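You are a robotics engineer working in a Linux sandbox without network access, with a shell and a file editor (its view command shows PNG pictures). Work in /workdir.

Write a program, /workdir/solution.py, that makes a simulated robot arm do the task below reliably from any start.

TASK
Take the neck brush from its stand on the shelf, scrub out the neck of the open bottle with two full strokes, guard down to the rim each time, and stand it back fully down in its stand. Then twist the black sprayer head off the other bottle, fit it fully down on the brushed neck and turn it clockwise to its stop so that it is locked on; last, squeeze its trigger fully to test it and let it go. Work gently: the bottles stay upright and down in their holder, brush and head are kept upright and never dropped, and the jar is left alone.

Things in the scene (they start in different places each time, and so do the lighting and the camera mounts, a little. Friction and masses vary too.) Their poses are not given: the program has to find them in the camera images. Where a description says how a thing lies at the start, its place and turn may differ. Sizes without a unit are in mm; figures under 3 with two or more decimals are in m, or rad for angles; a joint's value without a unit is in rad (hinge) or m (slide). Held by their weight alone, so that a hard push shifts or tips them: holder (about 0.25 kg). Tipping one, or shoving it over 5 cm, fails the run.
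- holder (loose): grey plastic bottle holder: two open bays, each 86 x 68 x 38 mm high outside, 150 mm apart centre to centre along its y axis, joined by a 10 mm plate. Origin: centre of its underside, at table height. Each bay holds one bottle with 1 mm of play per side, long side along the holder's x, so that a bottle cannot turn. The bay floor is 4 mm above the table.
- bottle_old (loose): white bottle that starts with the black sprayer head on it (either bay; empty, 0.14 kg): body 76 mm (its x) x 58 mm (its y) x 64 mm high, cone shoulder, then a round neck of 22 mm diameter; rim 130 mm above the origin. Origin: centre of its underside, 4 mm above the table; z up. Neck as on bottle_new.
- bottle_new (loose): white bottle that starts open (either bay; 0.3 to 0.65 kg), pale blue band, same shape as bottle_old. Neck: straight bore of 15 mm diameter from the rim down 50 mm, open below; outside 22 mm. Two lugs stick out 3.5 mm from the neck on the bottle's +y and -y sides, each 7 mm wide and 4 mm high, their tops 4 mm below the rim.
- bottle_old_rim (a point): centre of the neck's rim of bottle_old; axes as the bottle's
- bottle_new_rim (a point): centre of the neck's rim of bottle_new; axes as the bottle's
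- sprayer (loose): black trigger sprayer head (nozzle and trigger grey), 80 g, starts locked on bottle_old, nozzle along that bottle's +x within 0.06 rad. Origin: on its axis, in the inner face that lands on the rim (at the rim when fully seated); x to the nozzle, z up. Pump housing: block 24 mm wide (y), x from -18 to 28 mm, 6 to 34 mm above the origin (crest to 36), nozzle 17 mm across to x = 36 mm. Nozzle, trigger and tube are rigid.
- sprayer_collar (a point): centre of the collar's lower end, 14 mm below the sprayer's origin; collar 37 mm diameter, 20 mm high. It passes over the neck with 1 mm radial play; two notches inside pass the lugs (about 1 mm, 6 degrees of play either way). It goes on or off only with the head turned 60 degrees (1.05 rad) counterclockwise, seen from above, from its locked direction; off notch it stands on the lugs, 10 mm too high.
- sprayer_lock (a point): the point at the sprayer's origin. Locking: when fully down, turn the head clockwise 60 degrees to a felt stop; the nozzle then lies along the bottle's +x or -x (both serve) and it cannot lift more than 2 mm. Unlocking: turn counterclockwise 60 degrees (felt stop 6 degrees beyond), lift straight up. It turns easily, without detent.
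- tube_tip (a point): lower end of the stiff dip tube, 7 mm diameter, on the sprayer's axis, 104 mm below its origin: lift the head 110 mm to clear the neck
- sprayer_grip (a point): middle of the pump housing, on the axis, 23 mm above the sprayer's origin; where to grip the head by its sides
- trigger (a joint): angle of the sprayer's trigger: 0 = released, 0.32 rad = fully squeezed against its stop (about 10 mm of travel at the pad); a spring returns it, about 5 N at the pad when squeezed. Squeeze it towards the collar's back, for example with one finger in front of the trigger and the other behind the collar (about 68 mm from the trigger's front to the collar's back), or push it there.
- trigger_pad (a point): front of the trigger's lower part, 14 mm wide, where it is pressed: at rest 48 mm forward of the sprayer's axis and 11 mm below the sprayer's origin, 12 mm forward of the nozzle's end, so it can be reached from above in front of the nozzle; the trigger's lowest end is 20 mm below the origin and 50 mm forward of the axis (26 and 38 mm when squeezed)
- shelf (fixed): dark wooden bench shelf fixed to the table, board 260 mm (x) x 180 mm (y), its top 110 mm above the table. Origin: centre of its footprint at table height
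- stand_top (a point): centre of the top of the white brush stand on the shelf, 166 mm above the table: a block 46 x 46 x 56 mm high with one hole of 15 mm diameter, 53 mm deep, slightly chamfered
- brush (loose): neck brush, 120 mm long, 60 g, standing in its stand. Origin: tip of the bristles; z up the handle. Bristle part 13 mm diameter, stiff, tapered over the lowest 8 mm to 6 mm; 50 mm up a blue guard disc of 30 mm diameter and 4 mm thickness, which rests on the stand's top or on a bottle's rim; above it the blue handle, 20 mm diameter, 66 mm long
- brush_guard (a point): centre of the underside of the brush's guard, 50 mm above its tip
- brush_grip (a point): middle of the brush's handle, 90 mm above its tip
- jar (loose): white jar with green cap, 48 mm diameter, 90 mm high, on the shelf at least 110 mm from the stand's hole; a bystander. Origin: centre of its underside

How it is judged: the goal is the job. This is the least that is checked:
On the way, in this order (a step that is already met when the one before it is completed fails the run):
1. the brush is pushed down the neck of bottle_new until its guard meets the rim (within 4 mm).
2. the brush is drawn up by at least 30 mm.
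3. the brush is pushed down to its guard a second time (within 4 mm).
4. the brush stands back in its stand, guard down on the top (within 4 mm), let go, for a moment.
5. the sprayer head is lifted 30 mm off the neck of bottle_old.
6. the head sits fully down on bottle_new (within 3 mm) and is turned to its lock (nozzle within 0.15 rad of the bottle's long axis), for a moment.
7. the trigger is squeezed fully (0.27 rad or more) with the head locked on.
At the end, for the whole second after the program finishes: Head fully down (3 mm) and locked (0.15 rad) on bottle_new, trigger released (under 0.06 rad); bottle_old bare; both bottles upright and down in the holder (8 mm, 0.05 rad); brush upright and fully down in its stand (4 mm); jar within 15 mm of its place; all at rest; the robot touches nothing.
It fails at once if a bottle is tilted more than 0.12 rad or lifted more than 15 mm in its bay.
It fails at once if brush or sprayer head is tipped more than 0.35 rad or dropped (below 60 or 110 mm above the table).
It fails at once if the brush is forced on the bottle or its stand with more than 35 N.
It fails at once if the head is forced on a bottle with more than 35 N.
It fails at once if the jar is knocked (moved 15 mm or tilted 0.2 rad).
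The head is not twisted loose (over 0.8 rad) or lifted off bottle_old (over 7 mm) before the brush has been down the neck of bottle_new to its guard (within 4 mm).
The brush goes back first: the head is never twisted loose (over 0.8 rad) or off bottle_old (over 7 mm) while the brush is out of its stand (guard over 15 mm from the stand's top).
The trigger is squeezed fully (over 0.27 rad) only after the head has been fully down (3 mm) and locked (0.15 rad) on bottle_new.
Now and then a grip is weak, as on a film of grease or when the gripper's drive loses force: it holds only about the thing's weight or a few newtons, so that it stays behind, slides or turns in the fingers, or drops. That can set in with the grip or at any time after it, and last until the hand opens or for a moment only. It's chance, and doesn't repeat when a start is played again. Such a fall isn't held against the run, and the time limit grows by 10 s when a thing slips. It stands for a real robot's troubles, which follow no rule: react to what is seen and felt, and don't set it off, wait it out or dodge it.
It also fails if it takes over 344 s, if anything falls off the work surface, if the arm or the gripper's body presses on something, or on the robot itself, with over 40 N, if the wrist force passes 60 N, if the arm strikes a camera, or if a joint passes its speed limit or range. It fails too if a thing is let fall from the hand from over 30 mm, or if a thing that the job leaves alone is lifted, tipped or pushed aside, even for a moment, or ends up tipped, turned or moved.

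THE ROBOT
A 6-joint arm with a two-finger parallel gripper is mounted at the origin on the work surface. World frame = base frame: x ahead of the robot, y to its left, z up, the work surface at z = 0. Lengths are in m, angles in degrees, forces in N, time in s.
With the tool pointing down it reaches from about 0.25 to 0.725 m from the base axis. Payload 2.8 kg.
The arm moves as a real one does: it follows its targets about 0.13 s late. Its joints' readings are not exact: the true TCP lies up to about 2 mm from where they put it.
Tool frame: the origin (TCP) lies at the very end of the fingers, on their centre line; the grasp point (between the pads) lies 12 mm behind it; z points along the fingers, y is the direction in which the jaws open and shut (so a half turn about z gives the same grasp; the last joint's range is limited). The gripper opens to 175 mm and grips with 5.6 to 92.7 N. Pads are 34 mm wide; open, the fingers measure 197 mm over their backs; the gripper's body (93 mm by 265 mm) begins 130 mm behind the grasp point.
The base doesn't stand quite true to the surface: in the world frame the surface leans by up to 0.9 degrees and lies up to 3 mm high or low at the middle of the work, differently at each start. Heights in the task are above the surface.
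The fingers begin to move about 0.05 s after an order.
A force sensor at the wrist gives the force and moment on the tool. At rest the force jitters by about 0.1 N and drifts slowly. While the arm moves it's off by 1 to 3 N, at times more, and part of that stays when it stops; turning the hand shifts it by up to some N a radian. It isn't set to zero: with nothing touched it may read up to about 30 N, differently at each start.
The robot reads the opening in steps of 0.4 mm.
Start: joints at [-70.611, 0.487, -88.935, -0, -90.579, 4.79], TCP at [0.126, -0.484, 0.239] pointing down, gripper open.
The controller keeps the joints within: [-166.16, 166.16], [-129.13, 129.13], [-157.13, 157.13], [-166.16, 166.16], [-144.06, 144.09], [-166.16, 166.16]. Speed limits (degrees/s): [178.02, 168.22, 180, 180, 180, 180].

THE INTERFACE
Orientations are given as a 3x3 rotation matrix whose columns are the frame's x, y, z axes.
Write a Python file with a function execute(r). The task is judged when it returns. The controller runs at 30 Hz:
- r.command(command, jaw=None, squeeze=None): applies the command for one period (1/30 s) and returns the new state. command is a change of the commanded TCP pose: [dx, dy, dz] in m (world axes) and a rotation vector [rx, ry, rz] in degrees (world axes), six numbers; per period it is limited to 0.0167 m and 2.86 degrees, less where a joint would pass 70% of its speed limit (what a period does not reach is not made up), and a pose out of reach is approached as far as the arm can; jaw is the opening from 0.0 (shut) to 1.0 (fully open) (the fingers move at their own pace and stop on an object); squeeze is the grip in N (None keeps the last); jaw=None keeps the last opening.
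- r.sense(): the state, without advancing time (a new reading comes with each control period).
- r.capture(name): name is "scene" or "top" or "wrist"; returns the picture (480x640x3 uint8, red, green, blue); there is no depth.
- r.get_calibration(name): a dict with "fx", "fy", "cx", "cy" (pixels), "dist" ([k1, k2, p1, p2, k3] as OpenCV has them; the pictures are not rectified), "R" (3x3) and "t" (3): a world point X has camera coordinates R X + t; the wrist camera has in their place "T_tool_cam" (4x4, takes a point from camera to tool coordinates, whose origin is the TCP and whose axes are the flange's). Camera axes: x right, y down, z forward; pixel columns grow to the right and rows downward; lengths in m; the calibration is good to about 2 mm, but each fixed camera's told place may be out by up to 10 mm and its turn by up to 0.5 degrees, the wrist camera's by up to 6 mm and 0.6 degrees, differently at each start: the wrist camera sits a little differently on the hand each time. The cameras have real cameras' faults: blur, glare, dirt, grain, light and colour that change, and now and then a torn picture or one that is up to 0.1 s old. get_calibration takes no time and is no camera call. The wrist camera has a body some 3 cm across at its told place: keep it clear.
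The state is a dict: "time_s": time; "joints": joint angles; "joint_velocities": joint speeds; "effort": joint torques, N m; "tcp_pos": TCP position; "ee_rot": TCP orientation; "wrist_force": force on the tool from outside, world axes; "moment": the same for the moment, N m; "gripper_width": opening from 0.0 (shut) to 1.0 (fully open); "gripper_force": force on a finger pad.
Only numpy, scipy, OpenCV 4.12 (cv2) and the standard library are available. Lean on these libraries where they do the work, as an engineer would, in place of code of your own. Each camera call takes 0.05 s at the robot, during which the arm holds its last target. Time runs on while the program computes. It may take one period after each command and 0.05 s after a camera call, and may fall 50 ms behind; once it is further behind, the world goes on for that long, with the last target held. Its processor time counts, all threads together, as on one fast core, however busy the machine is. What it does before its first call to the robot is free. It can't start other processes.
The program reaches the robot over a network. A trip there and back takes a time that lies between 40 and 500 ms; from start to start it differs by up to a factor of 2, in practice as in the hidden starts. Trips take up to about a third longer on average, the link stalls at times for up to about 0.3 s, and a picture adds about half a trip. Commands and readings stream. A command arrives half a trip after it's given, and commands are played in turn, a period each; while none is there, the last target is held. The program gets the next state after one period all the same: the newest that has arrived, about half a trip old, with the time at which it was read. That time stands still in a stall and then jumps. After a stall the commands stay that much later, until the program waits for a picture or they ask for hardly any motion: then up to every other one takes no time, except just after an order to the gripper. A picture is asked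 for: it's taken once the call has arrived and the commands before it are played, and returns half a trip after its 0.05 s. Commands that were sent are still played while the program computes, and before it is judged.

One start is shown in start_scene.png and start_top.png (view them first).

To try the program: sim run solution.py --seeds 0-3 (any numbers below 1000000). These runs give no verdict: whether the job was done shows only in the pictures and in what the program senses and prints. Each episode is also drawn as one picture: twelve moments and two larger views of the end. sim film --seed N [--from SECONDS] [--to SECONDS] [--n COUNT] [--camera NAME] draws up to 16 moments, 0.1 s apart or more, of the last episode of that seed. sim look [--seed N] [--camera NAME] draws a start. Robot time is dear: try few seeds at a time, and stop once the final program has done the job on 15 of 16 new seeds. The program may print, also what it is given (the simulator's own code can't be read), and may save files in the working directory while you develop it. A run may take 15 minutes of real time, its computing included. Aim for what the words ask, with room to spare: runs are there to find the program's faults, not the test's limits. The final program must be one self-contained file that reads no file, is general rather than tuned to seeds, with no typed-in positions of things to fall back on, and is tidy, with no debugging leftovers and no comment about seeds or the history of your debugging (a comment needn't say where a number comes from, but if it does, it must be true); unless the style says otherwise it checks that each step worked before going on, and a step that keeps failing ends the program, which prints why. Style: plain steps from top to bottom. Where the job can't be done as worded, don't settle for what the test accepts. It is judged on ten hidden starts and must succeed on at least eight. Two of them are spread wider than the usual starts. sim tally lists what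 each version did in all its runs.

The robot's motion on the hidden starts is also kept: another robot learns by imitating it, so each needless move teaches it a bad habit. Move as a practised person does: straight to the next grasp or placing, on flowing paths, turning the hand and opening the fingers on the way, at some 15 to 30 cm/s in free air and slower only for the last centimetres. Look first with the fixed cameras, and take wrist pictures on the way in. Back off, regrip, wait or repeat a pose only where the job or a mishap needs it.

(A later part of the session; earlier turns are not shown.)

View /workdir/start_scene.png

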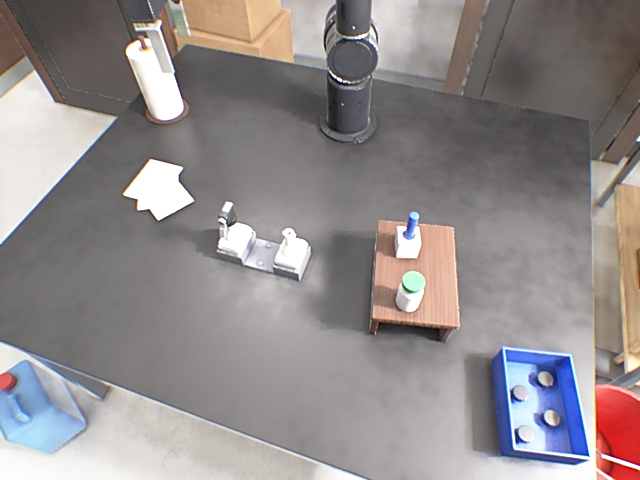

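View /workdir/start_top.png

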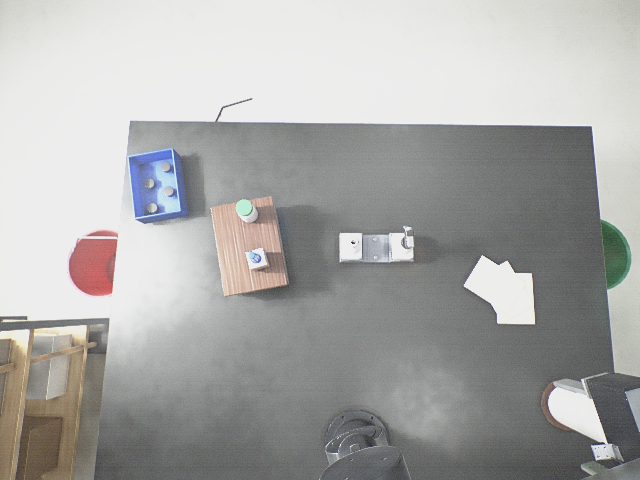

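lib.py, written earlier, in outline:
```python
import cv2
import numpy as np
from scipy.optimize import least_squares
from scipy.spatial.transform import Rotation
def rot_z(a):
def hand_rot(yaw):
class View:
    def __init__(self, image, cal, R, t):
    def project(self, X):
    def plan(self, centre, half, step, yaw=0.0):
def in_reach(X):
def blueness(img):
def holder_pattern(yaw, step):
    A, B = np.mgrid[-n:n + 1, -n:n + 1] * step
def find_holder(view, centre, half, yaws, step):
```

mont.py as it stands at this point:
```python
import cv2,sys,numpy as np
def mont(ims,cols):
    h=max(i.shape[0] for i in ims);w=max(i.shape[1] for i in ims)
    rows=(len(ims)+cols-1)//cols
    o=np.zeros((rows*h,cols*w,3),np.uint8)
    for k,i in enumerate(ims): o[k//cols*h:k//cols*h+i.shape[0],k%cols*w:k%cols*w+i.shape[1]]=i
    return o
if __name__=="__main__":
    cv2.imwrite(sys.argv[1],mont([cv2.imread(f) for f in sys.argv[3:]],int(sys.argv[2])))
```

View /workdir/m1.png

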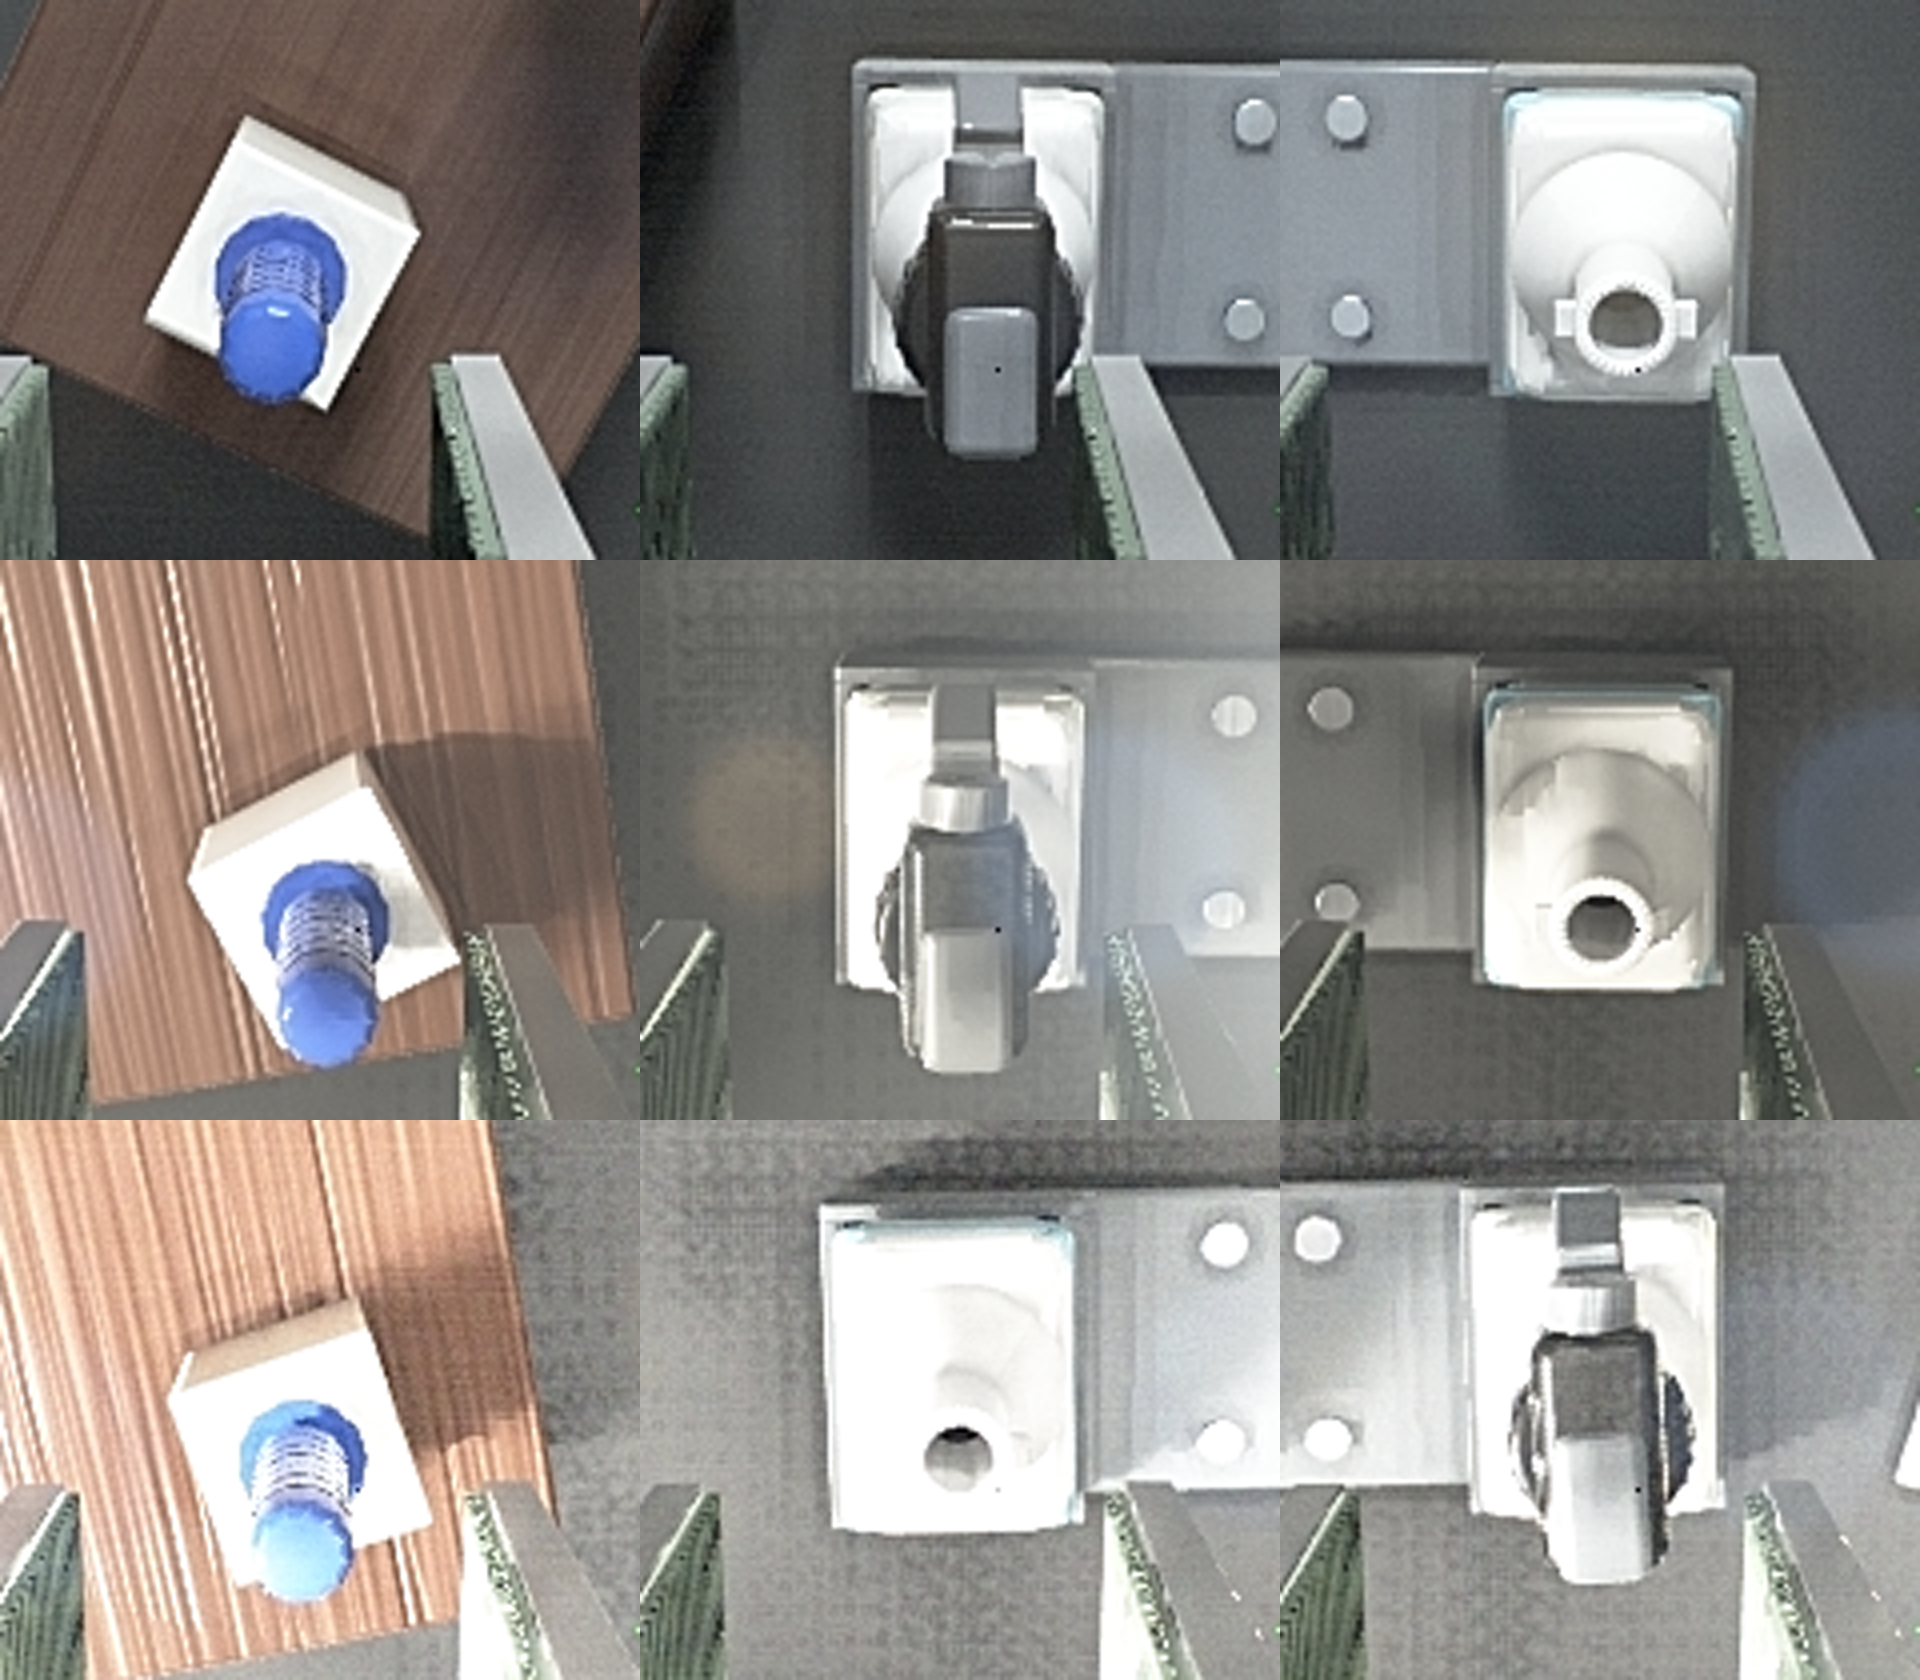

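```bash
cd /workdir; cat > lib2.py <<'E'
def wrist_view(image, cal, s, mount):
    T = np.eye(4); T[:3,:3]=s["ee_rot"]; T[:3,3]=s["tcp_pos"]
    W = np.linalg.inv(T @ mount)
    return View(image, cal, W[:3,:3], W[:3,3])
def adjust(T0, d):
    T=T0.copy(); T[:3,3]+=d[:3]; T[:3,:3]=Rotation.from_rotvec(d[3:6]).as_matrix()@T0[:3,:3]; return T

def find_circle(view, guess, radius, reach, shade, arcs=None):
    step = 0.0005
    img, X = view.plan(guess, (reach + radius + 0.004,) * 2, step)
    f = cv2.GaussianBlur(shade(img), (0, 0), 1.2)
    g0, g1 = np.gradient(f)
    norm = np.hypot(g0, g1) + 2.0
    n = round(radius / step) + 4
    A, B = np.mgrid[-n:n + 1, -n:n + 1].astype(np.float32)
    d = np.hypot(A, B) + 1e-6
    ring = np.exp(-0.5 * (d - radius / step) ** 2)
    if arcs is not None: ring = ring*arcs(np.arctan2(B,A))
    ring = (ring/ring.sum()).astype(np.float32)
    score = cv2.filter2D(g0 / norm, -1, ring * A / d) + cv2.filter2D(g1 / norm, -1, ring * B / d)
    score[np.linalg.norm(X - guess, axis=2) > reach] = -1
    i = np.unravel_index(score.argmax(), score.shape)
    ang = np.linspace(-np.pi, np.pi, 48, endpoint=False)
    if arcs is not None: ang=ang[arcs(ang)]
    u = np.stack([np.cos(ang), np.sin(ang)], 1)
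    rs = radius / step + np.arange(-3.5, 3.6, 0.25)
    pts = (np.array(i) + u[:, None] * rs[:, None])
    from scipy.ndimage import map_coordinates
    prof = map_coordinates(f, pts.transpose(2,0,1), order=3)
    slope = np.maximum(np.gradient(prof, axis=1), 0)
    w = slope ** 4
    edge = (w * rs).sum(1) / (w.sum(1) + 1e-9)
    st = slope.max(1); st = np.minimum(st / (np.median(st)+1e-6), 1)
    fit = least_squares(lambda q: np.r_[st * (edge - u @ q[:2] - q[2]), 0.5*(q[2]-radius/step)], [0, 0, radius / step], loss="cauchy", f_scale=0.4)
    return X[i] + [*(fit.x[:2] * step), 0], score[i], fit.x[2]*step
E
cat > ba.py <<'E'
import pickle,glob
from lib import *
exec(open('lib2.py').read())
from mont import mont
np.set_printoptions(precision=2,suppress=True,linewidth=150)
o=[];out={}
for f in sorted(glob.glob('d/w_*')):
    D=pickle.load(open(f,'rb'));cal=D['cal'];T0=np.array(cal['T_tool_cam'])
    sh=D['shots']
    c=[find_circle(wrist_view(sh[0][1],cal,sh[0][2],T0),D['p']+sg*rot_z(D['y'])@[0,.075,0]+[0,0,.066],.0075,.022,lambda i:i.mean(2)) for sg in(1,-1)]
    print(f,[round(float(k[1]),2) for k in c]); N=max(c,key=lambda k:k[1])[0]
    obs=[]
    for t,im,s,_,_ in sh:
        v=wrist_view(im,cal,s,T0); px=v.project(N)
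        if not(20<px[0]<620 and 15<px[1]<262): continue
        P,sc,rad=find_circle(v,N,.0075,.014,lambda i:i.mean(2))
        print(t,(P-N)*1000,round(float(sc),2),round(rad*1000,2))
        if sc>.35: obs.append((s,v.project(P),0))
        pl,_=v.plan(P,(.016,.016),.0002); pl=pl[...,::-1].astype('u1').copy(); cv2.circle(pl,(80,80),int(rad/.0002),(0,0,255),1); o.append(pl)
    B=np.array([*D['b'][:2],.168])
    for t,im,s,_,yaw in sh[1:3]:
        v=wrist_view(im,cal,s,T0)
        for k,(z,rad,arcs) in enumerate(((.168,.015,lambda a:np.cos(a-yaw)>-.2),(.235,.010,lambda a:np.cos(a-yaw)<.3))):
            B[2]=z
            P,sc,rad=find_circle(v,B,rad,.025 if k==0 else .008,lambda i:i[...,0]-i[...,2],arcs); B=P.copy()
            print(t,P*1000,round(float(sc),2),round(rad*1000,2)); obs.append((s,v.project(P),1+k))
            pl,_=v.plan(P,(.016,.016),.0002); pl=pl[...,::-1].astype('u1').copy(); cv2.circle(pl,(80,80),int(rad/.0002),(0,0,255),1); o.append(pl)
    def res(q):
        T=adjust(T0,q[:6]); L=[q[6:9],q[9:12],q[9:12]+[0,0,.067]]
        return np.concatenate([(wrist_view(None,cal,s,T).project(L[k])-px)/(.3 if k==0 else .6) for s,px,k in obs]+[q[:3]/.003,q[3:6]/.005,[(q[8]-.134)/.003,(q[11]-q[8]-.034)/.003]])
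    F=least_squares(res,np.r_[np.zeros(6),N,B[:2],.168],x_scale=.001)
    sd=np.sqrt(np.diag(np.linalg.inv(F.jac.T@F.jac)))
    print('cam',F.x[:3]*1000,np.degrees(F.x[3:6]),F.x[6:]*1000,'\nsd',sd*1000,'\nres',F.fun); out[f]=F.x
pickle.dump(out,open('d/ba.pkl','wb'))
cv2.imwrite('m1.png',mont(o,10))
E
python3 ba.py
```

View /workdir/m1.png

```text
d/w_119161.pkl [0.44, 0.87]
mid [0.   0.01 0.  ] 0.87 7.21
b [-0.47  0.62  0.  ] 0.86 7.12
b [-0.04 -0.64  0.  ] 0.88 7.31
b60 [5.14 0.32 0.  ] 0.92 7.19
m90 [ 6.96 -0.92  0.  ] 0.93 7.24
brush [411.66 334.61 168.  ] 0.88 14.6
brush [413.25 334.36 235.  ] 0.89 9.23
brush90 [411.5  326.59 168.  ] 0.87 14.51
brush90 [412.48 327.1  235.  ] 0.89 9.39
cam [ 1.99  2.95 -0.96] [-0.31  0.11 -0.1 ] [576.58 -26.85 133.08 416.03 330.41 167.61] 
sd [1.13 1.12 2.16 3.27 3.47 1.98 0.24 0.23 2.16 0.28 0.31 2.47] 
res [-0.41  1.04  0.22 -0.36 -0.07 -0.39  0.22 -0.07 -0.3  -0.04  0.55 -1.24  0.    1.3   0.94 -0.25 -0.51 -0.25  0.66  0.98 -0.32 -1.09  0.37 -0.36
 -0.31  0.18]
d/w_78372.pkl [0.41, 0.72]
mid [0.   0.02 0.  ] 0.72 6.62
b60 [0.96 0.9  0.  ] 0.89 6.95
m90 [1.61 3.6  0.  ] 0.79 6.75
brush [542.98 306.61 168.  ] 0.86 14.4
brush [543.64 306.02 235.  ] 0.88 9.29
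brush90 [546.77 303.14 168.  ] 0.82 14.43
brush90 [546.55 303.26 235.  ] 0.84 9.28
cam [ 3.28 -1.1  -3.28] [ 0.1   0.09 -0.33] [ 508.95 -113.28  130.66  546.23  306.41  168.32] 
sd [1.38 1.22 2.21 3.55 3.78 3.26 0.31 0.36 2.22 0.36 0.31 2.62] 
res [-0.35  0.16  0.45  0.87 -0.91 -0.76  1.06 -0.26  0.1   0.72  0.04 -0.23  0.43 -0.8   1.09 -0.37 -1.09  0.35  0.33 -1.16 -1.11  1.22]
d/w_92820.pkl [0.81, 0.57]
mid [-0.  0.  0.] 0.8 6.87
b [-0.34 -0.82  0.  ] 0.79 6.86
b60 [ 0.59 -3.57  0.  ] 0.28 6.02
b [0.93 0.26 0.  ] 0.77 6.82
brush [457.1  223.49 168.  ] 0.86 14.18
brush [457.27 222.58 235.  ] 0.77 9.77
brush90 [459.24 217.58 168.  ] 0.84 14.4
brush90 [460.04 217.51 235.  ] 0.9 9.89
cam [ 2.02 -1.31  0.95] [-0.18  0.29 -0.3 ] [ 567.64 -105.07  134.98  461.21  221.45  169.03] 
sd [1.39 1.16 2.17 3.55 3.5  2.25 0.79 0.53 2.17 0.34 0.35 3.44] 
res [ 0.41 -0.64 -0.29 -0.1  -0.08  0.67  0.68 -0.32 -0.54  0.18  0.65 -0.02 -0.6   0.    0.67 -0.44  0.32 -0.63  1.01 -1.06  0.33  0.02]
```

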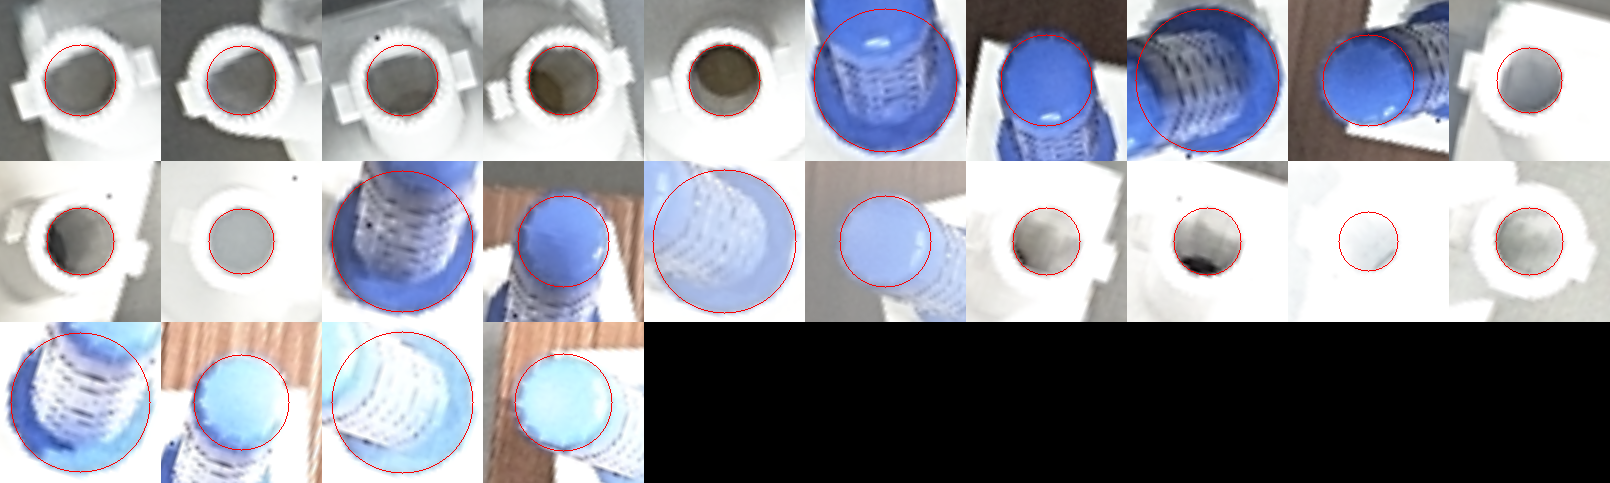

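```bash
cd /workdir; cat > v4.py <<'E'
import pickle,glob
from lib import *
exec(open('lib2.py').read())
from mont import mont
ba=pickle.load(open('d/ba.pkl','rb'));o=[]
for f in sorted(glob.glob('d/w_*')):
    D=pickle.load(open(f,'rb'));cal=D['cal'];T=adjust(np.array(cal['T_tool_cam']),ba[f]);W=np.linalg.inv(T)
    for i in (1,6):
        _,im,s,_,_=D['shots'][i]; v=View(im,cal,W[:3,:3],W[:3,3]); w=s['gripper_width']*.175/2
        c=cv2.resize(im[245:400,130:450,::-1],None,fx=3,fy=3,interpolation=cv2.INTER_CUBIC)
        for sg in(1,-1):
          for P in([.017,w,0],[.017,w+.011,0],[-.017,w,0],[.017,w,-.05],[.017,w+.011,-.05],[.017,w,-.1],[.017,w+.011,-.1]):
            p=(v.project(np.array(P)*[1,sg,1])-[130,245]+.5)*3-.5; cv2.circle(c,tuple(p.round().astype(int)),2,(0,0,255),-1)
        o.append(c)
cv2.imwrite('m1.png',mont(o,2))
E
python3 v4.py
```

View /workdir/m1.png

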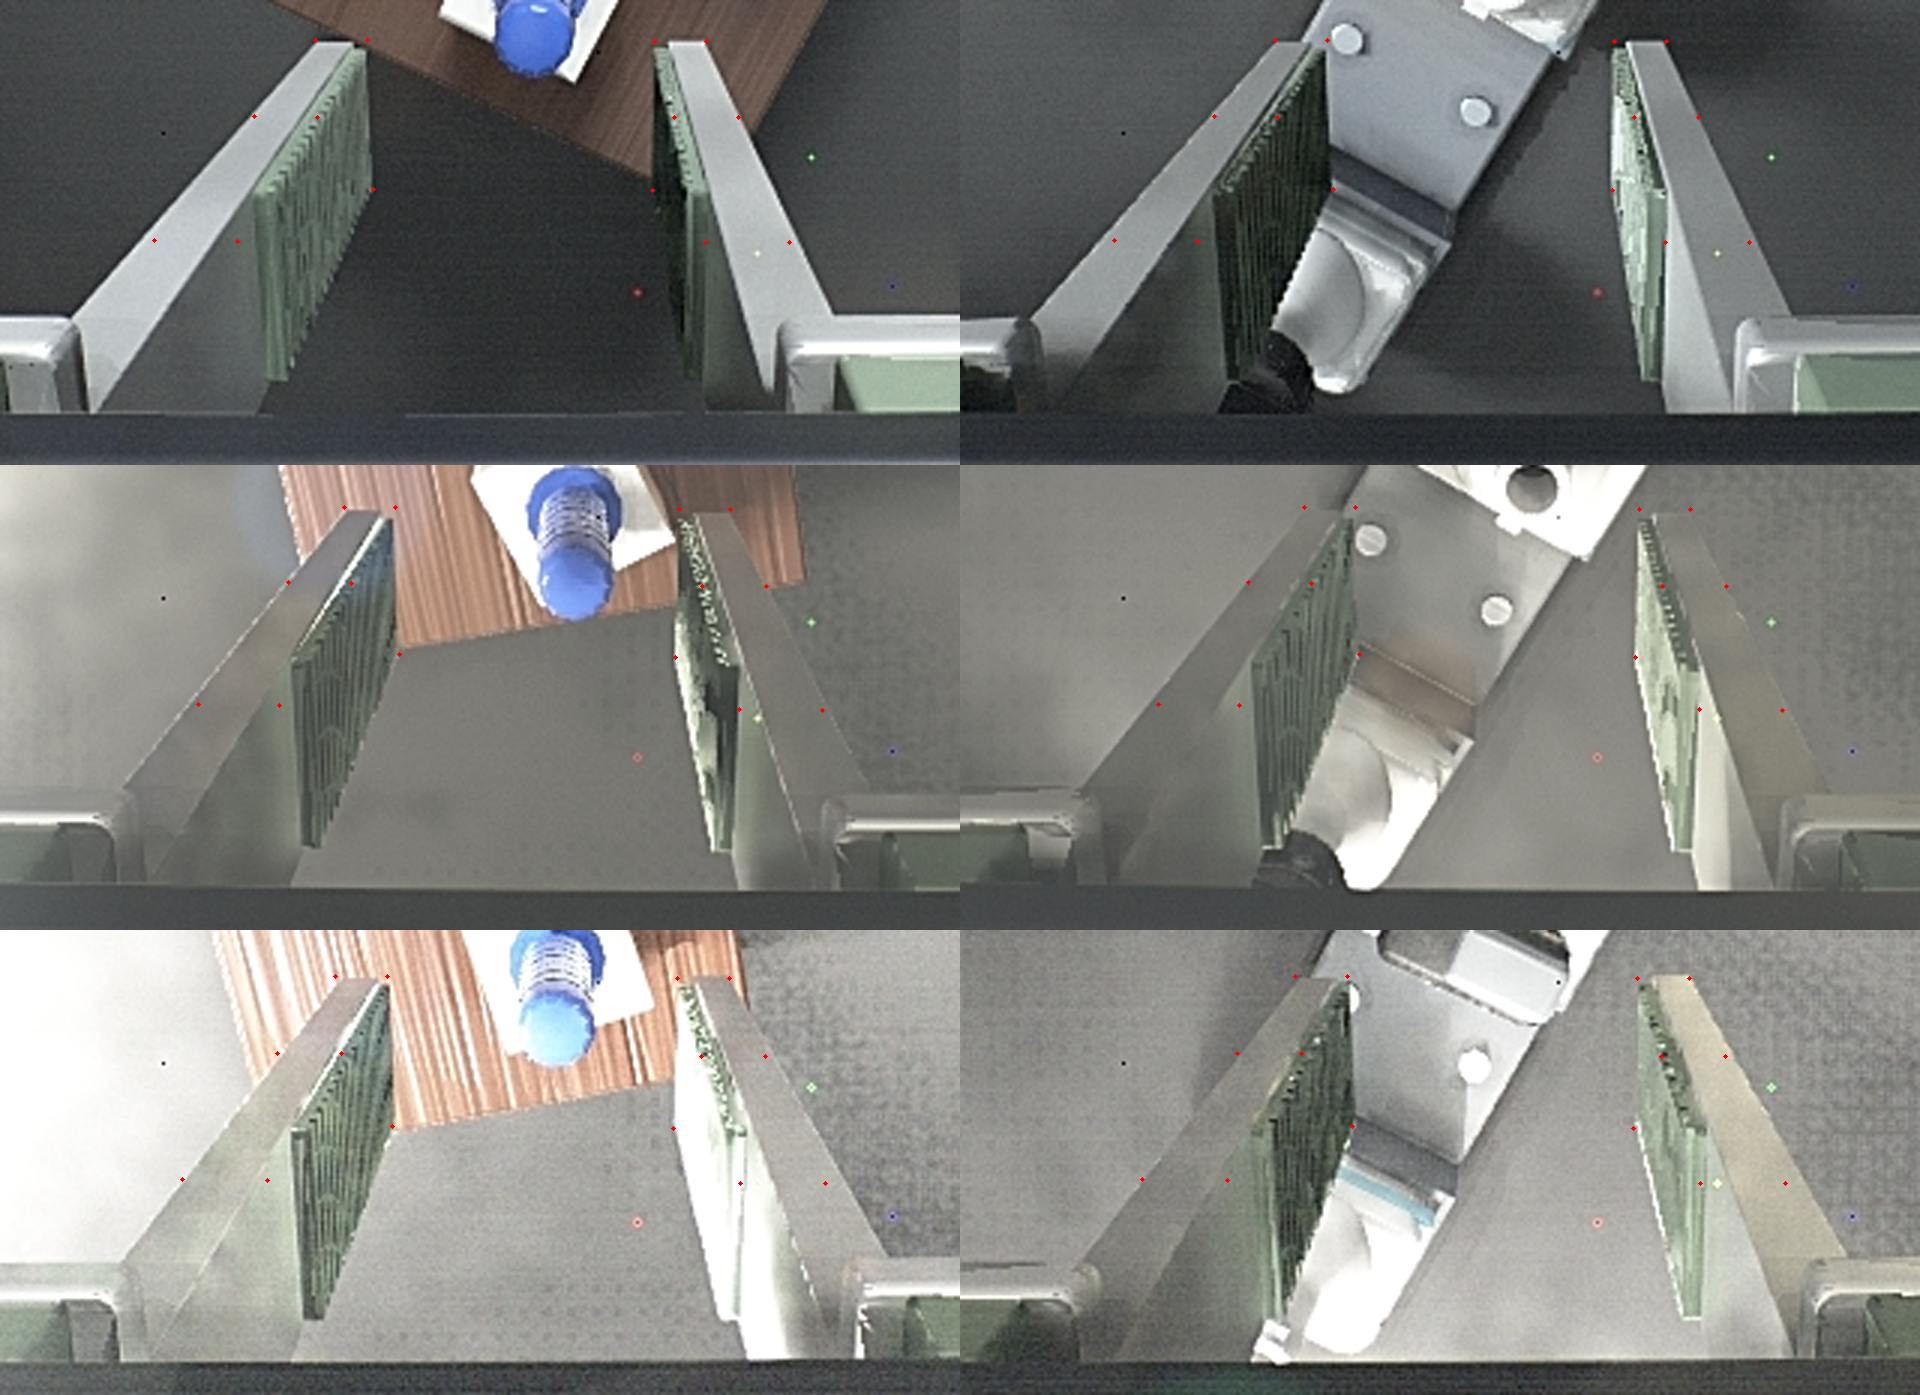

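```bash
cd /workdir; cat > rec.py <<'E'

import pickle as _pk
_inner = execute
class _Rec:
    def __init__(s, r): s.r=r; s.log=[]; s.pics=[]; s.cum=np.zeros(6); s.p0=r.sense()
    def command(s,c,jaw=None,squeeze=None):
        st=s.r.command(c,jaw=jaw,squeeze=squeeze); s.cum=s.cum+c; s.log.append((s.cum,jaw,squeeze,st)); return st
    def sense(s): return s.r.sense()
    def get_calibration(s,n): return s.r.get_calibration(n)
    def capture(s,n):
        im=s.r.capture(n); s.pics.append((n,im,s.r.sense(),len(s.log))); return im
def execute(r):
    np.set_printoptions(precision=2,suppress=True,linewidth=170)
    R=_Rec(r); key=int(r.get_calibration('top')['t'][0]*1e6); print('key',key)
    try: _inner(R)
    finally:
        _pk.dump(dict(log=R.log,pics=R.pics,p0=R.p0,cal={n:r.get_calibration(n) for n in('top','scene','wrist')},dbg=globals().get('DBG')),open(f'd/r_{key}.pkl','wb'))
E
cat lib.py lib2.py > base.py; cat >> base.py <<'E'

DBG=[]
UP=np.array([0,0,1.0])
def heading(a): return np.array([np.cos(a),np.sin(a),0])
def at_height(p,z): return np.array([p[0],p[1],z])
class Arm:
    def __init__(s, r):
        s.r=r; s.state=r.sense(); s.pos=s.state["tcp_pos"].copy(); R=s.state["ee_rot"]; s.yaw=np.arctan2(R[1,0],R[0,0]); s.trip=.5; s.n=0
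    def mark(s,t): DBG.append((t,s.n))
    def step(s,p,yaw,**k):
        s.state=s.r.command([*(p-s.pos),0,0,np.degrees(yaw-s.yaw)],**k); s.pos=np.array(p,float); s.yaw=yaw; s.n+=1
    def hold(s,n,**k):
        for _ in range(n): s.step(s.pos,s.yaw,**k)
    def settle(s,extra=.25):
        s.hold(int((s.trip+extra)*30))
    def force(s):
        f=[]
        for _ in range(3): s.hold(1); f.append(np.r_[s.state['wrist_force'],s.state['moment']])
        return np.mean(f,0)
    def move(s,*legs,smooth=.4,turn=1.2,**k):
        P=[np.r_[s.pos,s.yaw]];T=[0]
        for p,v,*y in legs:
            q=np.r_[p,y[0] if y else P[-1][3]]
            T.append(T[-1]+max(np.linalg.norm(q[:3]-P[-1][:3])/v,abs(q[3]-P[-1][3])/turn,1/30)); P.append(q)
        w=np.hanning(int(smooth*30)+2)[1:-1]; w/=w.sum()
        t=np.arange(2-len(w),int(T[-1]*30)+len(w)+1)/30
        Q=np.array([np.convolve(np.interp(t,T,c),w,'valid') for c in np.array(P).T]).T
        for q in Q: s.step(q[:3],q[3],**k)
    def picture(s):
        s.hold(5); im=s.r.capture("wrist"); s.state=s.r.sense(); return im,s.state

class Survey:
    def __init__(s,cal):
        s.cal=cal; s.T0=np.array(cal['T_tool_cam']); s.q=np.zeros(9); s.names=[]; s.obs=[]
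    def view(s,shot,q=None):
        q=s.q if q is None else q
        return wrist_view(shot[0],s.cal,shot[1],adjust(s.T0,q[:6]))
    def raise_(s,xy,h,q=None):
        q=s.q if q is None else q
        return np.array([xy[0]-q[7]*h,xy[1]-q[8]*h,h+q[6]+q[7]*(xy[0]-.5)+q[8]*(xy[1]-.05)])
    def point(s,name,h,q=None):
        q=s.q if q is None else q
        i=9+2*s.names.index(name); return s.raise_(q[i:i+2],h,q)
    def add(s,name,h,shot,P,sigma):
        if name not in s.names: s.names.append(name); s.q=np.r_[s.q,P[:2]]
        s.obs.append((name,h,shot,s.view(shot).project(P),sigma))
    def solve(s):
        prior=np.array([.003]*3+[.005]*3+[.002,.007,.007])
        def res(q): return np.concatenate([q[:9]/prior]+[(s.view(sh,q).project(s.point(n,h,q))-px)/sg for n,h,sh,px,sg in s.obs])
        F=least_squares(res,s.q,x_scale=.001,loss='soft_l1',f_scale=2); s.q=F.x
        print('  q',s.q[:9]*1000,'res',F.fun[9:])
E
cat > job1.py <<'E'
RIM=.134; STAND=.166
grey=lambda i:i.mean(2)
def see_bore(S,shot,name,guess,reach):
    P,sc,rad=find_circle(S.view(shot),guess,.0072,reach,grey)
    print('bore',name,(P-guess)*1000,sc.round(2),round(rad*1000,1))
    if sc>.55: S.add(name,RIM,shot,P,.3)
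    return P,sc
def see_brush(S,shot,xy,reach):
    v=S.view(shot); eye=-v.R.T@v.t; az=np.arctan2(*(eye[:2]-xy[:2])[::-1])
    P,sc,rad=find_circle(v,S.raise_(xy,.168),.0147,reach,lambda i:i[...,0]-i[...,2],lambda a:np.cos(a-az)>-.2)
    print('guard',P*1000,sc.round(2),round(rad*1000,1)); S.add('brush',.168,shot,P,.5)
    P,sc,rad=find_circle(v,P+.067*UP,.0096,.008,lambda i:i[...,0]-i[...,2],lambda a:np.cos(a-az)<.3)
    print('top',P*1000,sc.round(2),round(rad*1000,1)); S.add('brush',.235,shot,P,.7)
def probe(a,z_end,thr,tag):
    a.settle(); f0=a.force(); a.mark(tag)
    while a.pos[2]>z_end:
        a.move((a.pos-.001*UP,.01),smooth=.1); a.settle(.15); f=a.force()-f0
        print(tag,round(a.pos[2]*1000,1),(a.state['tcp_pos']-a.pos)*1000,f)
        if f[2]>thr: return
def execute(r):
    V=[];ts=[]
    for n in('top','scene'):
        c=r.get_calibration(n); V.append(View(r.capture(n),c,c['R'],c['t'])); ts.append(r.sense()['time_s'])
    s,p,y=find_holder(V[0],[.45,0,.068],(.45,.8),np.radians(np.arange(-90,90,10)),.008)
    s2,p,y=find_holder(V[0],p,(.155,.155),y+np.radians(np.arange(-8,9,2)),.003)
    b=find_brush(V)[1]
    a=Arm(r); a.trip=max(ts[1]-ts[0],.3); print('trip',a.trip); S=Survey(r.get_calibration('wrist'))
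    d=b-p; y1=np.arctan2(d[1],d[0])-np.radians(115)
    look=at_height((b+p)/2-.07*heading(y1),max(.29,np.hypot(*d[:2])*.7))
    a.move((look,.3,y1),jaw=.33)
    shot=a.picture()
    bays=[at_height(p+sg*.075*heading(y+np.pi/2),RIM) for sg in(1,-1)]
    sc=[find_circle(S.view(shot),q,.0072,.025,grey)[1] for q in bays]; print(sc)
    i=int(np.argmax(sc)); new,_=see_bore(S,shot,'new',bays[i],.025); old=bays[1-i]+new-bays[i]; side=1-2*i
    see_brush(S,shot,b,.03); S.solve()
    yb=y1+np.radians(65)
    a.move((S.point('brush',.262),.25,yb))
    shot=a.picture(); see_brush(S,shot,S.point('brush',0),.012); S.solve()
    off=a.pos-shot[1]['tcp_pos']; print('off',off*1000)
    G=S.point('brush',STAND+.028)+off
    a.move((G+.05*UP,.1),(G,.1)); a.settle(); f0=a.force(); a.mark('grip')
    a.hold(1,jaw=0,squeeze=12); a.settle(.5); print('grip',a.state['gripper_width']*175,a.state['gripper_force'],a.force()-f0)
    a.picture()
    N=S.point('new',RIM+.028)+off
    vp=at_height(N-.075*heading(yb-np.pi/2)-.01*heading(yb),.31)
    a.move((at_height(G,.31),.15),(vp,.25))
    shot=a.picture(); see_bore(S,shot,'new',S.point('new',RIM),.008); S.solve()
    N=S.point('new',RIM+.028)+off
    a.move((N+.07*UP,.15),(N+.04*UP,.04),(N+.002*UP,.06))
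    probe(a,N[2]-.006,14,'rim'); print('N',N*1000); z=a.pos[2]+.001
    a.move((N+.04*UP,.1),(at_height(N,z),.08)); a.settle()
    a.move((at_height(N,.31),.15),(at_height(G,.31),.25),(G+.06*UP,.12),(G+.04*UP,.04),(G+.002*UP,.06))
    probe(a,G[2]-.004,3,'stand'); print('G',G*1000)
    a.hold(6,jaw=.33)
    vp=at_height(old-.06*heading(y),.22)
    a.move((G+.07*UP,.15),(at_height((G+vp)/2,.26),.25,(y+yb)/2),(vp,.25,y))
    shot=a.picture(); see_bore(S,shot,'new2',S.point('new',RIM),.008)
    P,sc,rad=find_circle(S.view(shot),S.raise_(old,RIM),.0185,.012,grey,lambda t:abs(np.sin(t-y))>.74)
    print('collar',(P-old)*1000,sc,rad); S.add('head',RIM,shot,P,.5); S.solve()
    d=(S.point('new2',RIM)-S.point('head',RIM))*side; print('dist',np.linalg.norm(d),np.degrees(y)); y=np.arctan2(d[1],d[0])-np.pi/2; print(np.degrees(y))
    H=S.point('head',RIM)+.014*UP+off
    a.move((H+.04*UP,.12,y),(H,.08)); a.settle(); f0=a.force(); a.mark('griph')
    a.hold(1,jaw=0,squeeze=15); a.settle(.5); print('grip',a.state['gripper_width']*175,a.state['gripper_force'],a.force()-f0)
    a.picture(); a.mark('twist')
    y2=y+np.pi/3
    a.move((H,.1,y2),turn=1.0); a.mark('lift')
    N=S.point('new2',RIM)+.014*UP+off
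    vp=N-side*.075*heading(y2+np.pi/2)-.01*heading(y2)+.13*UP
    a.move((H+.02*UP,.03),(H+.13*UP,.12),(vp,.2))
    shot=a.picture(); see_bore(S,shot,'new2',S.point('new2',RIM),.008); S.solve(); print(a.state['gripper_width']*175)
    N=S.point('new2',RIM)+.014*UP+off
    a.move((N+.125*UP,.12),(N+.095*UP,.04),(N+.018*UP,.08)); a.settle(); e=a.state['tcp_pos']+off-a.pos; print('err',e*1000); N[:2]-=e[:2]
    f0=a.force(); a.mark('collar')
    for h in (.011,.007,.003):
        a.move((N+h*UP,.02),smooth=.2); a.settle(); f=a.force()-f0; print(h,f)
        if f[2]>4: return
    probe(a,N[2]-.005,3,'seat'); print('N',N*1000)
    a.move((a.pos+.0007*UP,.02),smooth=.1); a.mark('lock')
    a.move((a.pos,.1,y+.06),turn=1.0); a.settle(); f0=a.force()
    for k in range(8):
        a.move((a.pos,.1,a.yaw-.03),smooth=.1); a.settle(.15); f=a.force()-f0; print('turn',round(a.yaw-y,3),f)
        if abs(f[5])>.15: break
    a.hold(6,jaw=.5); y=a.yaw
    R=S.point('new2',RIM)+off; T=R+.0155*heading(y)-.015*UP
    a.move((R+.055*UP,.12),(T+.07*UP,.1,y-np.pi/2)); a.picture()
    a.move((T,.08)); a.settle(); f0=a.force(); a.mark('trig')
    a.hold(5,jaw=72/175)
    for k in range(1,16):
        w=72-k*18/15; a.step(T-heading(y)*min(.005,max(0,(67-w)/2000)),a.yaw,jaw=w/175,squeeze=15)
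    a.settle(.3); print('trig',a.state['gripper_width']*175,a.state['gripper_force'],a.force()-f0); a.picture()
    a.move((T,.02),jaw=.5); a.move((T+.08*UP,.15)); a.picture()
E
cat base.py job1.py rec.py > t.py; sim run t.py --seeds 0-1
```

```text
seed 0: ran (81.62 s, 0.12 s of it while the program computed)
  peaks (forces smoothed over 0.04 s; joint_speed as a share of its limit): {'wrist_N': 23.8, 'joint_speed': 0.38}
  printed:
    key 92820
    trip 0.625
    [np.float32(0.55038977), np.float32(0.4153378)]
    bore new [-1.07 -4.95  0.  ] 0.55 6.1
    guard [459.56 226.85 168.  ] 0.75 14.6
    top [461.2  219.48 235.  ] 0.41 9.2
      q [ 0.03  0.03 -6.62 -3.28  2.51  0.   -2.27 -3.45  9.24] res [-0.    0.    2.83 -1.74 -6.18  2.65]
    guard [458.51 217.3  167.52] 0.86 14.6
    top [458.72 216.64 234.52] 0.89 10.1
      q [ 2.67  1.61 -2.95 -5.65  6.65 -0.44 -1.23 -3.33 11.04] res [ 0.    0.    3.89 -1.81 -5.91  2.68 -0.23 -0.18  0.2   0.06]
    off [ 0.11  0.4  -0.6 ]
    grip 20.77512289927975 11.797594428062439 [-4.05  3.16  0.93  1.02  1.25 -0.02]
    bore new [0.54 3.53 0.  ] 0.54 6.0
      q [ 2.67  1.61 -2.95 -5.65  6.65 -0.44 -1.23 -3.33 11.04] res [-0.    0.    3.89 -1.81 -5.91  2.68 -0.23 -0.18  0.2   0.06]
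    rim 159.2 [ 0.06 -0.31  0.7 ] [ 0.12  0.21 -0.24  0.07 -0.06 -0.  ]
    rim 158.2 [ 0.18 -0.32  1.05] [-0.8   1.16  6.09  0.37  0.26 -0.01]
    rim 157.2 [ 0.21 -0.31  1.86] [-2.35  2.53 13.91  0.73  0.73 -0.02]
    rim 156.2 [ 0.27 -0.33  2.68] [-3.84  3.99 21.98  1.14  1.2  -0.04]
    N [ 570.55 -108.73  158.2 ]
    stand 195.2 [-1.15  0.56  2.68] [-0.14  0.08 -0.14  0.    0.02 -0.  ]
    stand 194.2 [-1.13  0.57  2.79] [-0.27  0.02  0.19  0.01  0.04 -0.  ]
    stand 193.2 [-1.13  0.57  2.9 ] [-0.24  0.07  0.21  0.02  0.06 -0.  ]
    stand 192.2 [-1.14  0.57  2.73] [-0.36  0.07  0.22  0.03  0.06  0.01]
    stand 191.2 [-1.13  0.56  2.86] [-0.4   0.05  0.24  0.04  0.08  0.01]
    stand 190.2 [-0.97  0.77  3.73] [-2.28  0.61  8.99  0.16  0.59 -0.  ]
    G [464.04 220.15 194.19]
    bore new2 [2.03 0.47 0.  ] 0.83 6.9
    collar [ 5.92 -9.69 -4.54] 0.82248837 0.018787327137496233
      q [ 2.67  1.61 -2.95 -5.65  6.65 -0.44 -1.23 -3.33 11.04] res [-0.    0.    3.89 -1.81 -5.91  2.68 -0.23 -0.18  0.2   0.06 -0.    0.   -0.    0.  ]
    dist 0.15325481849927006 -18.0
    -18.137950475867356
    grip 24.296330170344117 14.79101076722145 [ 0.2   0.3  -0.4   0.12 -0.09 -0.  ]
    bore new2 [-0.85 -0.67  0.  ] 0.52 6.5
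      q [ 2.67  1.61 -2.95 -5.65  6.65 -0.44 -1.23 -3.33 11.04] res [-0.    0.    3.89 -1.81 -5.91  2.68 -0.23 -0.18  0.2   0.06  0.    0.    0.    0.  ]
    24.296330170344117
    err [0.33 0.01 0.19]
    0.011 [-0.92  1.29  0.32  0.35  0.26 -0.01]
    0.007 [-0.35  1.61  0.58  0.43  0.13 -0.01]
    0.003 [-0.33  1.86  0.52  0.59  0.07 -0.01]
    seat 146.2 [ 0.05 -0.32  0.61] [-0.12  0.49  0.26  0.12  0.06  0.  ]
    seat 145.2 [ 0.06 -0.34  0.57] [-0.18  0.64  0.36  0.15  0.06  0.  ]
    seat 144.2 [ 0.05 -0.35  0.57] [-0.03  0.73  0.35  0.18  0.08 -0.01]
    seat 143.2 [ 0.14 -0.33  0.96] [-1.4   1.54  5.32  0.44  0.44 -0.01]
    N [ 572.16 -107.95  144.2 ]
    turn 0.03 [ 0.25  0.1  -0.31 -0.02 -0.01  0.01]
    turn 0.0 [ 0.32  0.06 -0.04 -0.05 -0.   -0.  ]
    turn -0.03 [-0.31  0.53 -0.63  0.08  0.24  0.02]
    turn -0.06 [-1.06  1.41 -0.29  0.3   0.47  0.05]
    turn -0.09 [-0.03  1.55 -0.52  0.34  0.16  0.12]
    turn -0.12 [ 1.92  0.97 -0.81  0.15 -0.33  0.19]
    trig 55.63507488281696 14.631721799670814 [-1.89 -0.45 -1.41 -0.09  0.46  0.03]
seed 1: ran (72.31 s, 0.12 s of it while the program computed)
  peaks (forces smoothed over 0.04 s; joint_speed as a share of its limit): {'wrist_N': 22.9, 'joint_speed': 0.38}
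  printed:
    key 119161
    trip 0.41670000000000007
    [np.float32(0.48290902), np.float32(0.91135323)]
    bore new [ 8.63 -7.63  0.  ] 0.91 7.0
    guard [414.31 338.16 168.  ] 0.87 14.7
    top [415.31 337.62 235.  ] 0.91 9.4
      q [ 0.    0.   -0.93 -0.66  1.58 -0.   -0.41 -3.11  0.51] res [-0.   -0.    0.31 -0.55 -0.36  0.66]
    guard [410.28 330.17 168.  ] 0.87 14.7
    top [411.72 330.36 235.  ] 0.9 9.4
      q [ 1.18  4.23  0.42 -6.77  3.99 -1.52  0.19 -6.97  0.15] res [ 0.    0.    0.34 -0.24 -0.23  0.41  0.43 -0.63 -0.44  0.51]
    off [ 0.18  0.09 -0.17]
    grip 19.718760717960443 11.91405650228262 [-3.59  1.68  1.14  0.49  1.09  0.  ]
    bore new [ 0.43 -0.51  0.  ] 0.93 7.2
      q [ 1.45  4.3   0.06 -6.62  4.35 -2.23  0.03 -6.8   0.21] res [ 0.02 -0.02  0.29 -0.19 -0.19  0.39  0.47 -0.58 -0.44  0.46 -0.04 -0.  ]
    rim 162.3 [0.07 0.05 0.4 ] [ 0.3  -0.13 -0.14 -0.04 -0.12  0.  ]
    rim 161.3 [-0.05  0.04  0.14] [ 0.86 -0.06 -0.21 -0.06 -0.26 -0.  ]
    rim 160.3 [0.03 0.04 0.6 ] [-0.06  0.03  4.11 -0.02  0.02  0.  ]
    rim 159.3 [-0.    0.01  1.34] [-2.01  0.82 13.61  0.22  0.6   0.  ]
    rim 158.3 [0.05 0.04 2.18] [-3.69  1.45 21.88  0.4   1.16 -0.  ]
    N [580.05 -26.41 161.31]
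    stand 195.6 [-0.3   0.2   0.74] [-0.09 -0.15 -0.09  0.    0.03  0.  ]
    stand 194.6 [-0.3   0.2   0.63] [-0.05 -0.   -0.09  0.02  0.04  0.  ]
    stand 193.6 [-0.29  0.19  0.95] [-1.03  0.06  3.94  0.01  0.27 -0.01]
    G [417.93 330.31 194.65]
    bore new2 [-0.78 -1.15  0.  ] 0.9 7.2
    collar [ 3.14 -8.9  -0.19] 0.8849971 0.018856154688874527
      q [ 1.45  4.3   0.06 -6.62  4.35 -2.23  0.03 -6.8   0.21] res [ 0.02 -0.02  0.29 -0.19 -0.19  0.39  0.47 -0.58 -0.44  0.46 -0.04 -0.   -0.    0.   -0.    0.  ]
    dist 0.15014220892972116 16.0
    16.169090548783593
    grip 23.94420944323768 14.958371669054031 [-0.38  0.75  0.84  0.15  0.06  0.  ]
    bore new2 [2.26 1.12 0.  ] 0.93 7.2
      q [ 3.    3.66  1.32 -6.93  2.32 -4.01  0.56 -3.48 -6.6 ] res [ 0.82  1.11  0.43  0.13 -0.72  1.24  1.43 -0.42 -0.31  0.16  0.64 -1.55 -0.46 -2.15  0.    0.   -1.53  1.72]
    23.94420944323768
    err [ 0.36 -0.02  0.38]
    0.011 [-1.98 -0.58  0.38 -0.19  0.53 -0.01]
    0.007 [-1.46 -1.1   0.41 -0.36  0.44 -0.  ]
    0.003 [-1.45 -0.91  0.61 -0.25  0.41 -0.  ]
    seat 150.6 [-0.07 -0.12  0.2 ] [-0.11 -0.39  0.27 -0.1   0.05  0.01]
    seat 149.6 [-0.07 -0.1   0.15] [-0.33 -0.49  0.18 -0.14  0.09  0.02]
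    seat 148.6 [-0.11 -0.11  0.24] [-0.56 -0.8   0.23 -0.18  0.13  0.01]
    seat 147.6 [0.04 0.01 0.16] [-0.19 -0.41  0.12 -0.15  0.01  0.01]
    seat 146.6 [ 0.01 -0.03  0.68] [-1.09 -0.51  6.95 -0.15  0.28  0.02]
    N [580.   -25.34 148.62]
    turn 0.03 [-1.1   0.13  0.32  0.01  0.37  0.02]
    turn 0.0 [-2.38 -0.27  1.66 -0.07  0.71  0.05]
    turn -0.03 [-3.5  -0.92  3.95 -0.24  1.13  0.08]
    turn -0.06 [-4.43 -1.03  6.05 -0.25  1.42  0.1 ]
    turn -0.09 [-2.81  0.43  0.83  0.29  0.91  0.13]
    turn -0.12 [-0.21  2.25 -2.84  0.86  0.13  0.16]
    trig 55.28295415571053 14.8613787760587 [-2.19 -1.03 -1.71 -0.31  0.58  0.03]
seed 0 drawn, picture: /workdir/pics/film_23_0.png
seed 1 drawn, picture: /workdir/pics/film_23_1.png
2 run
```

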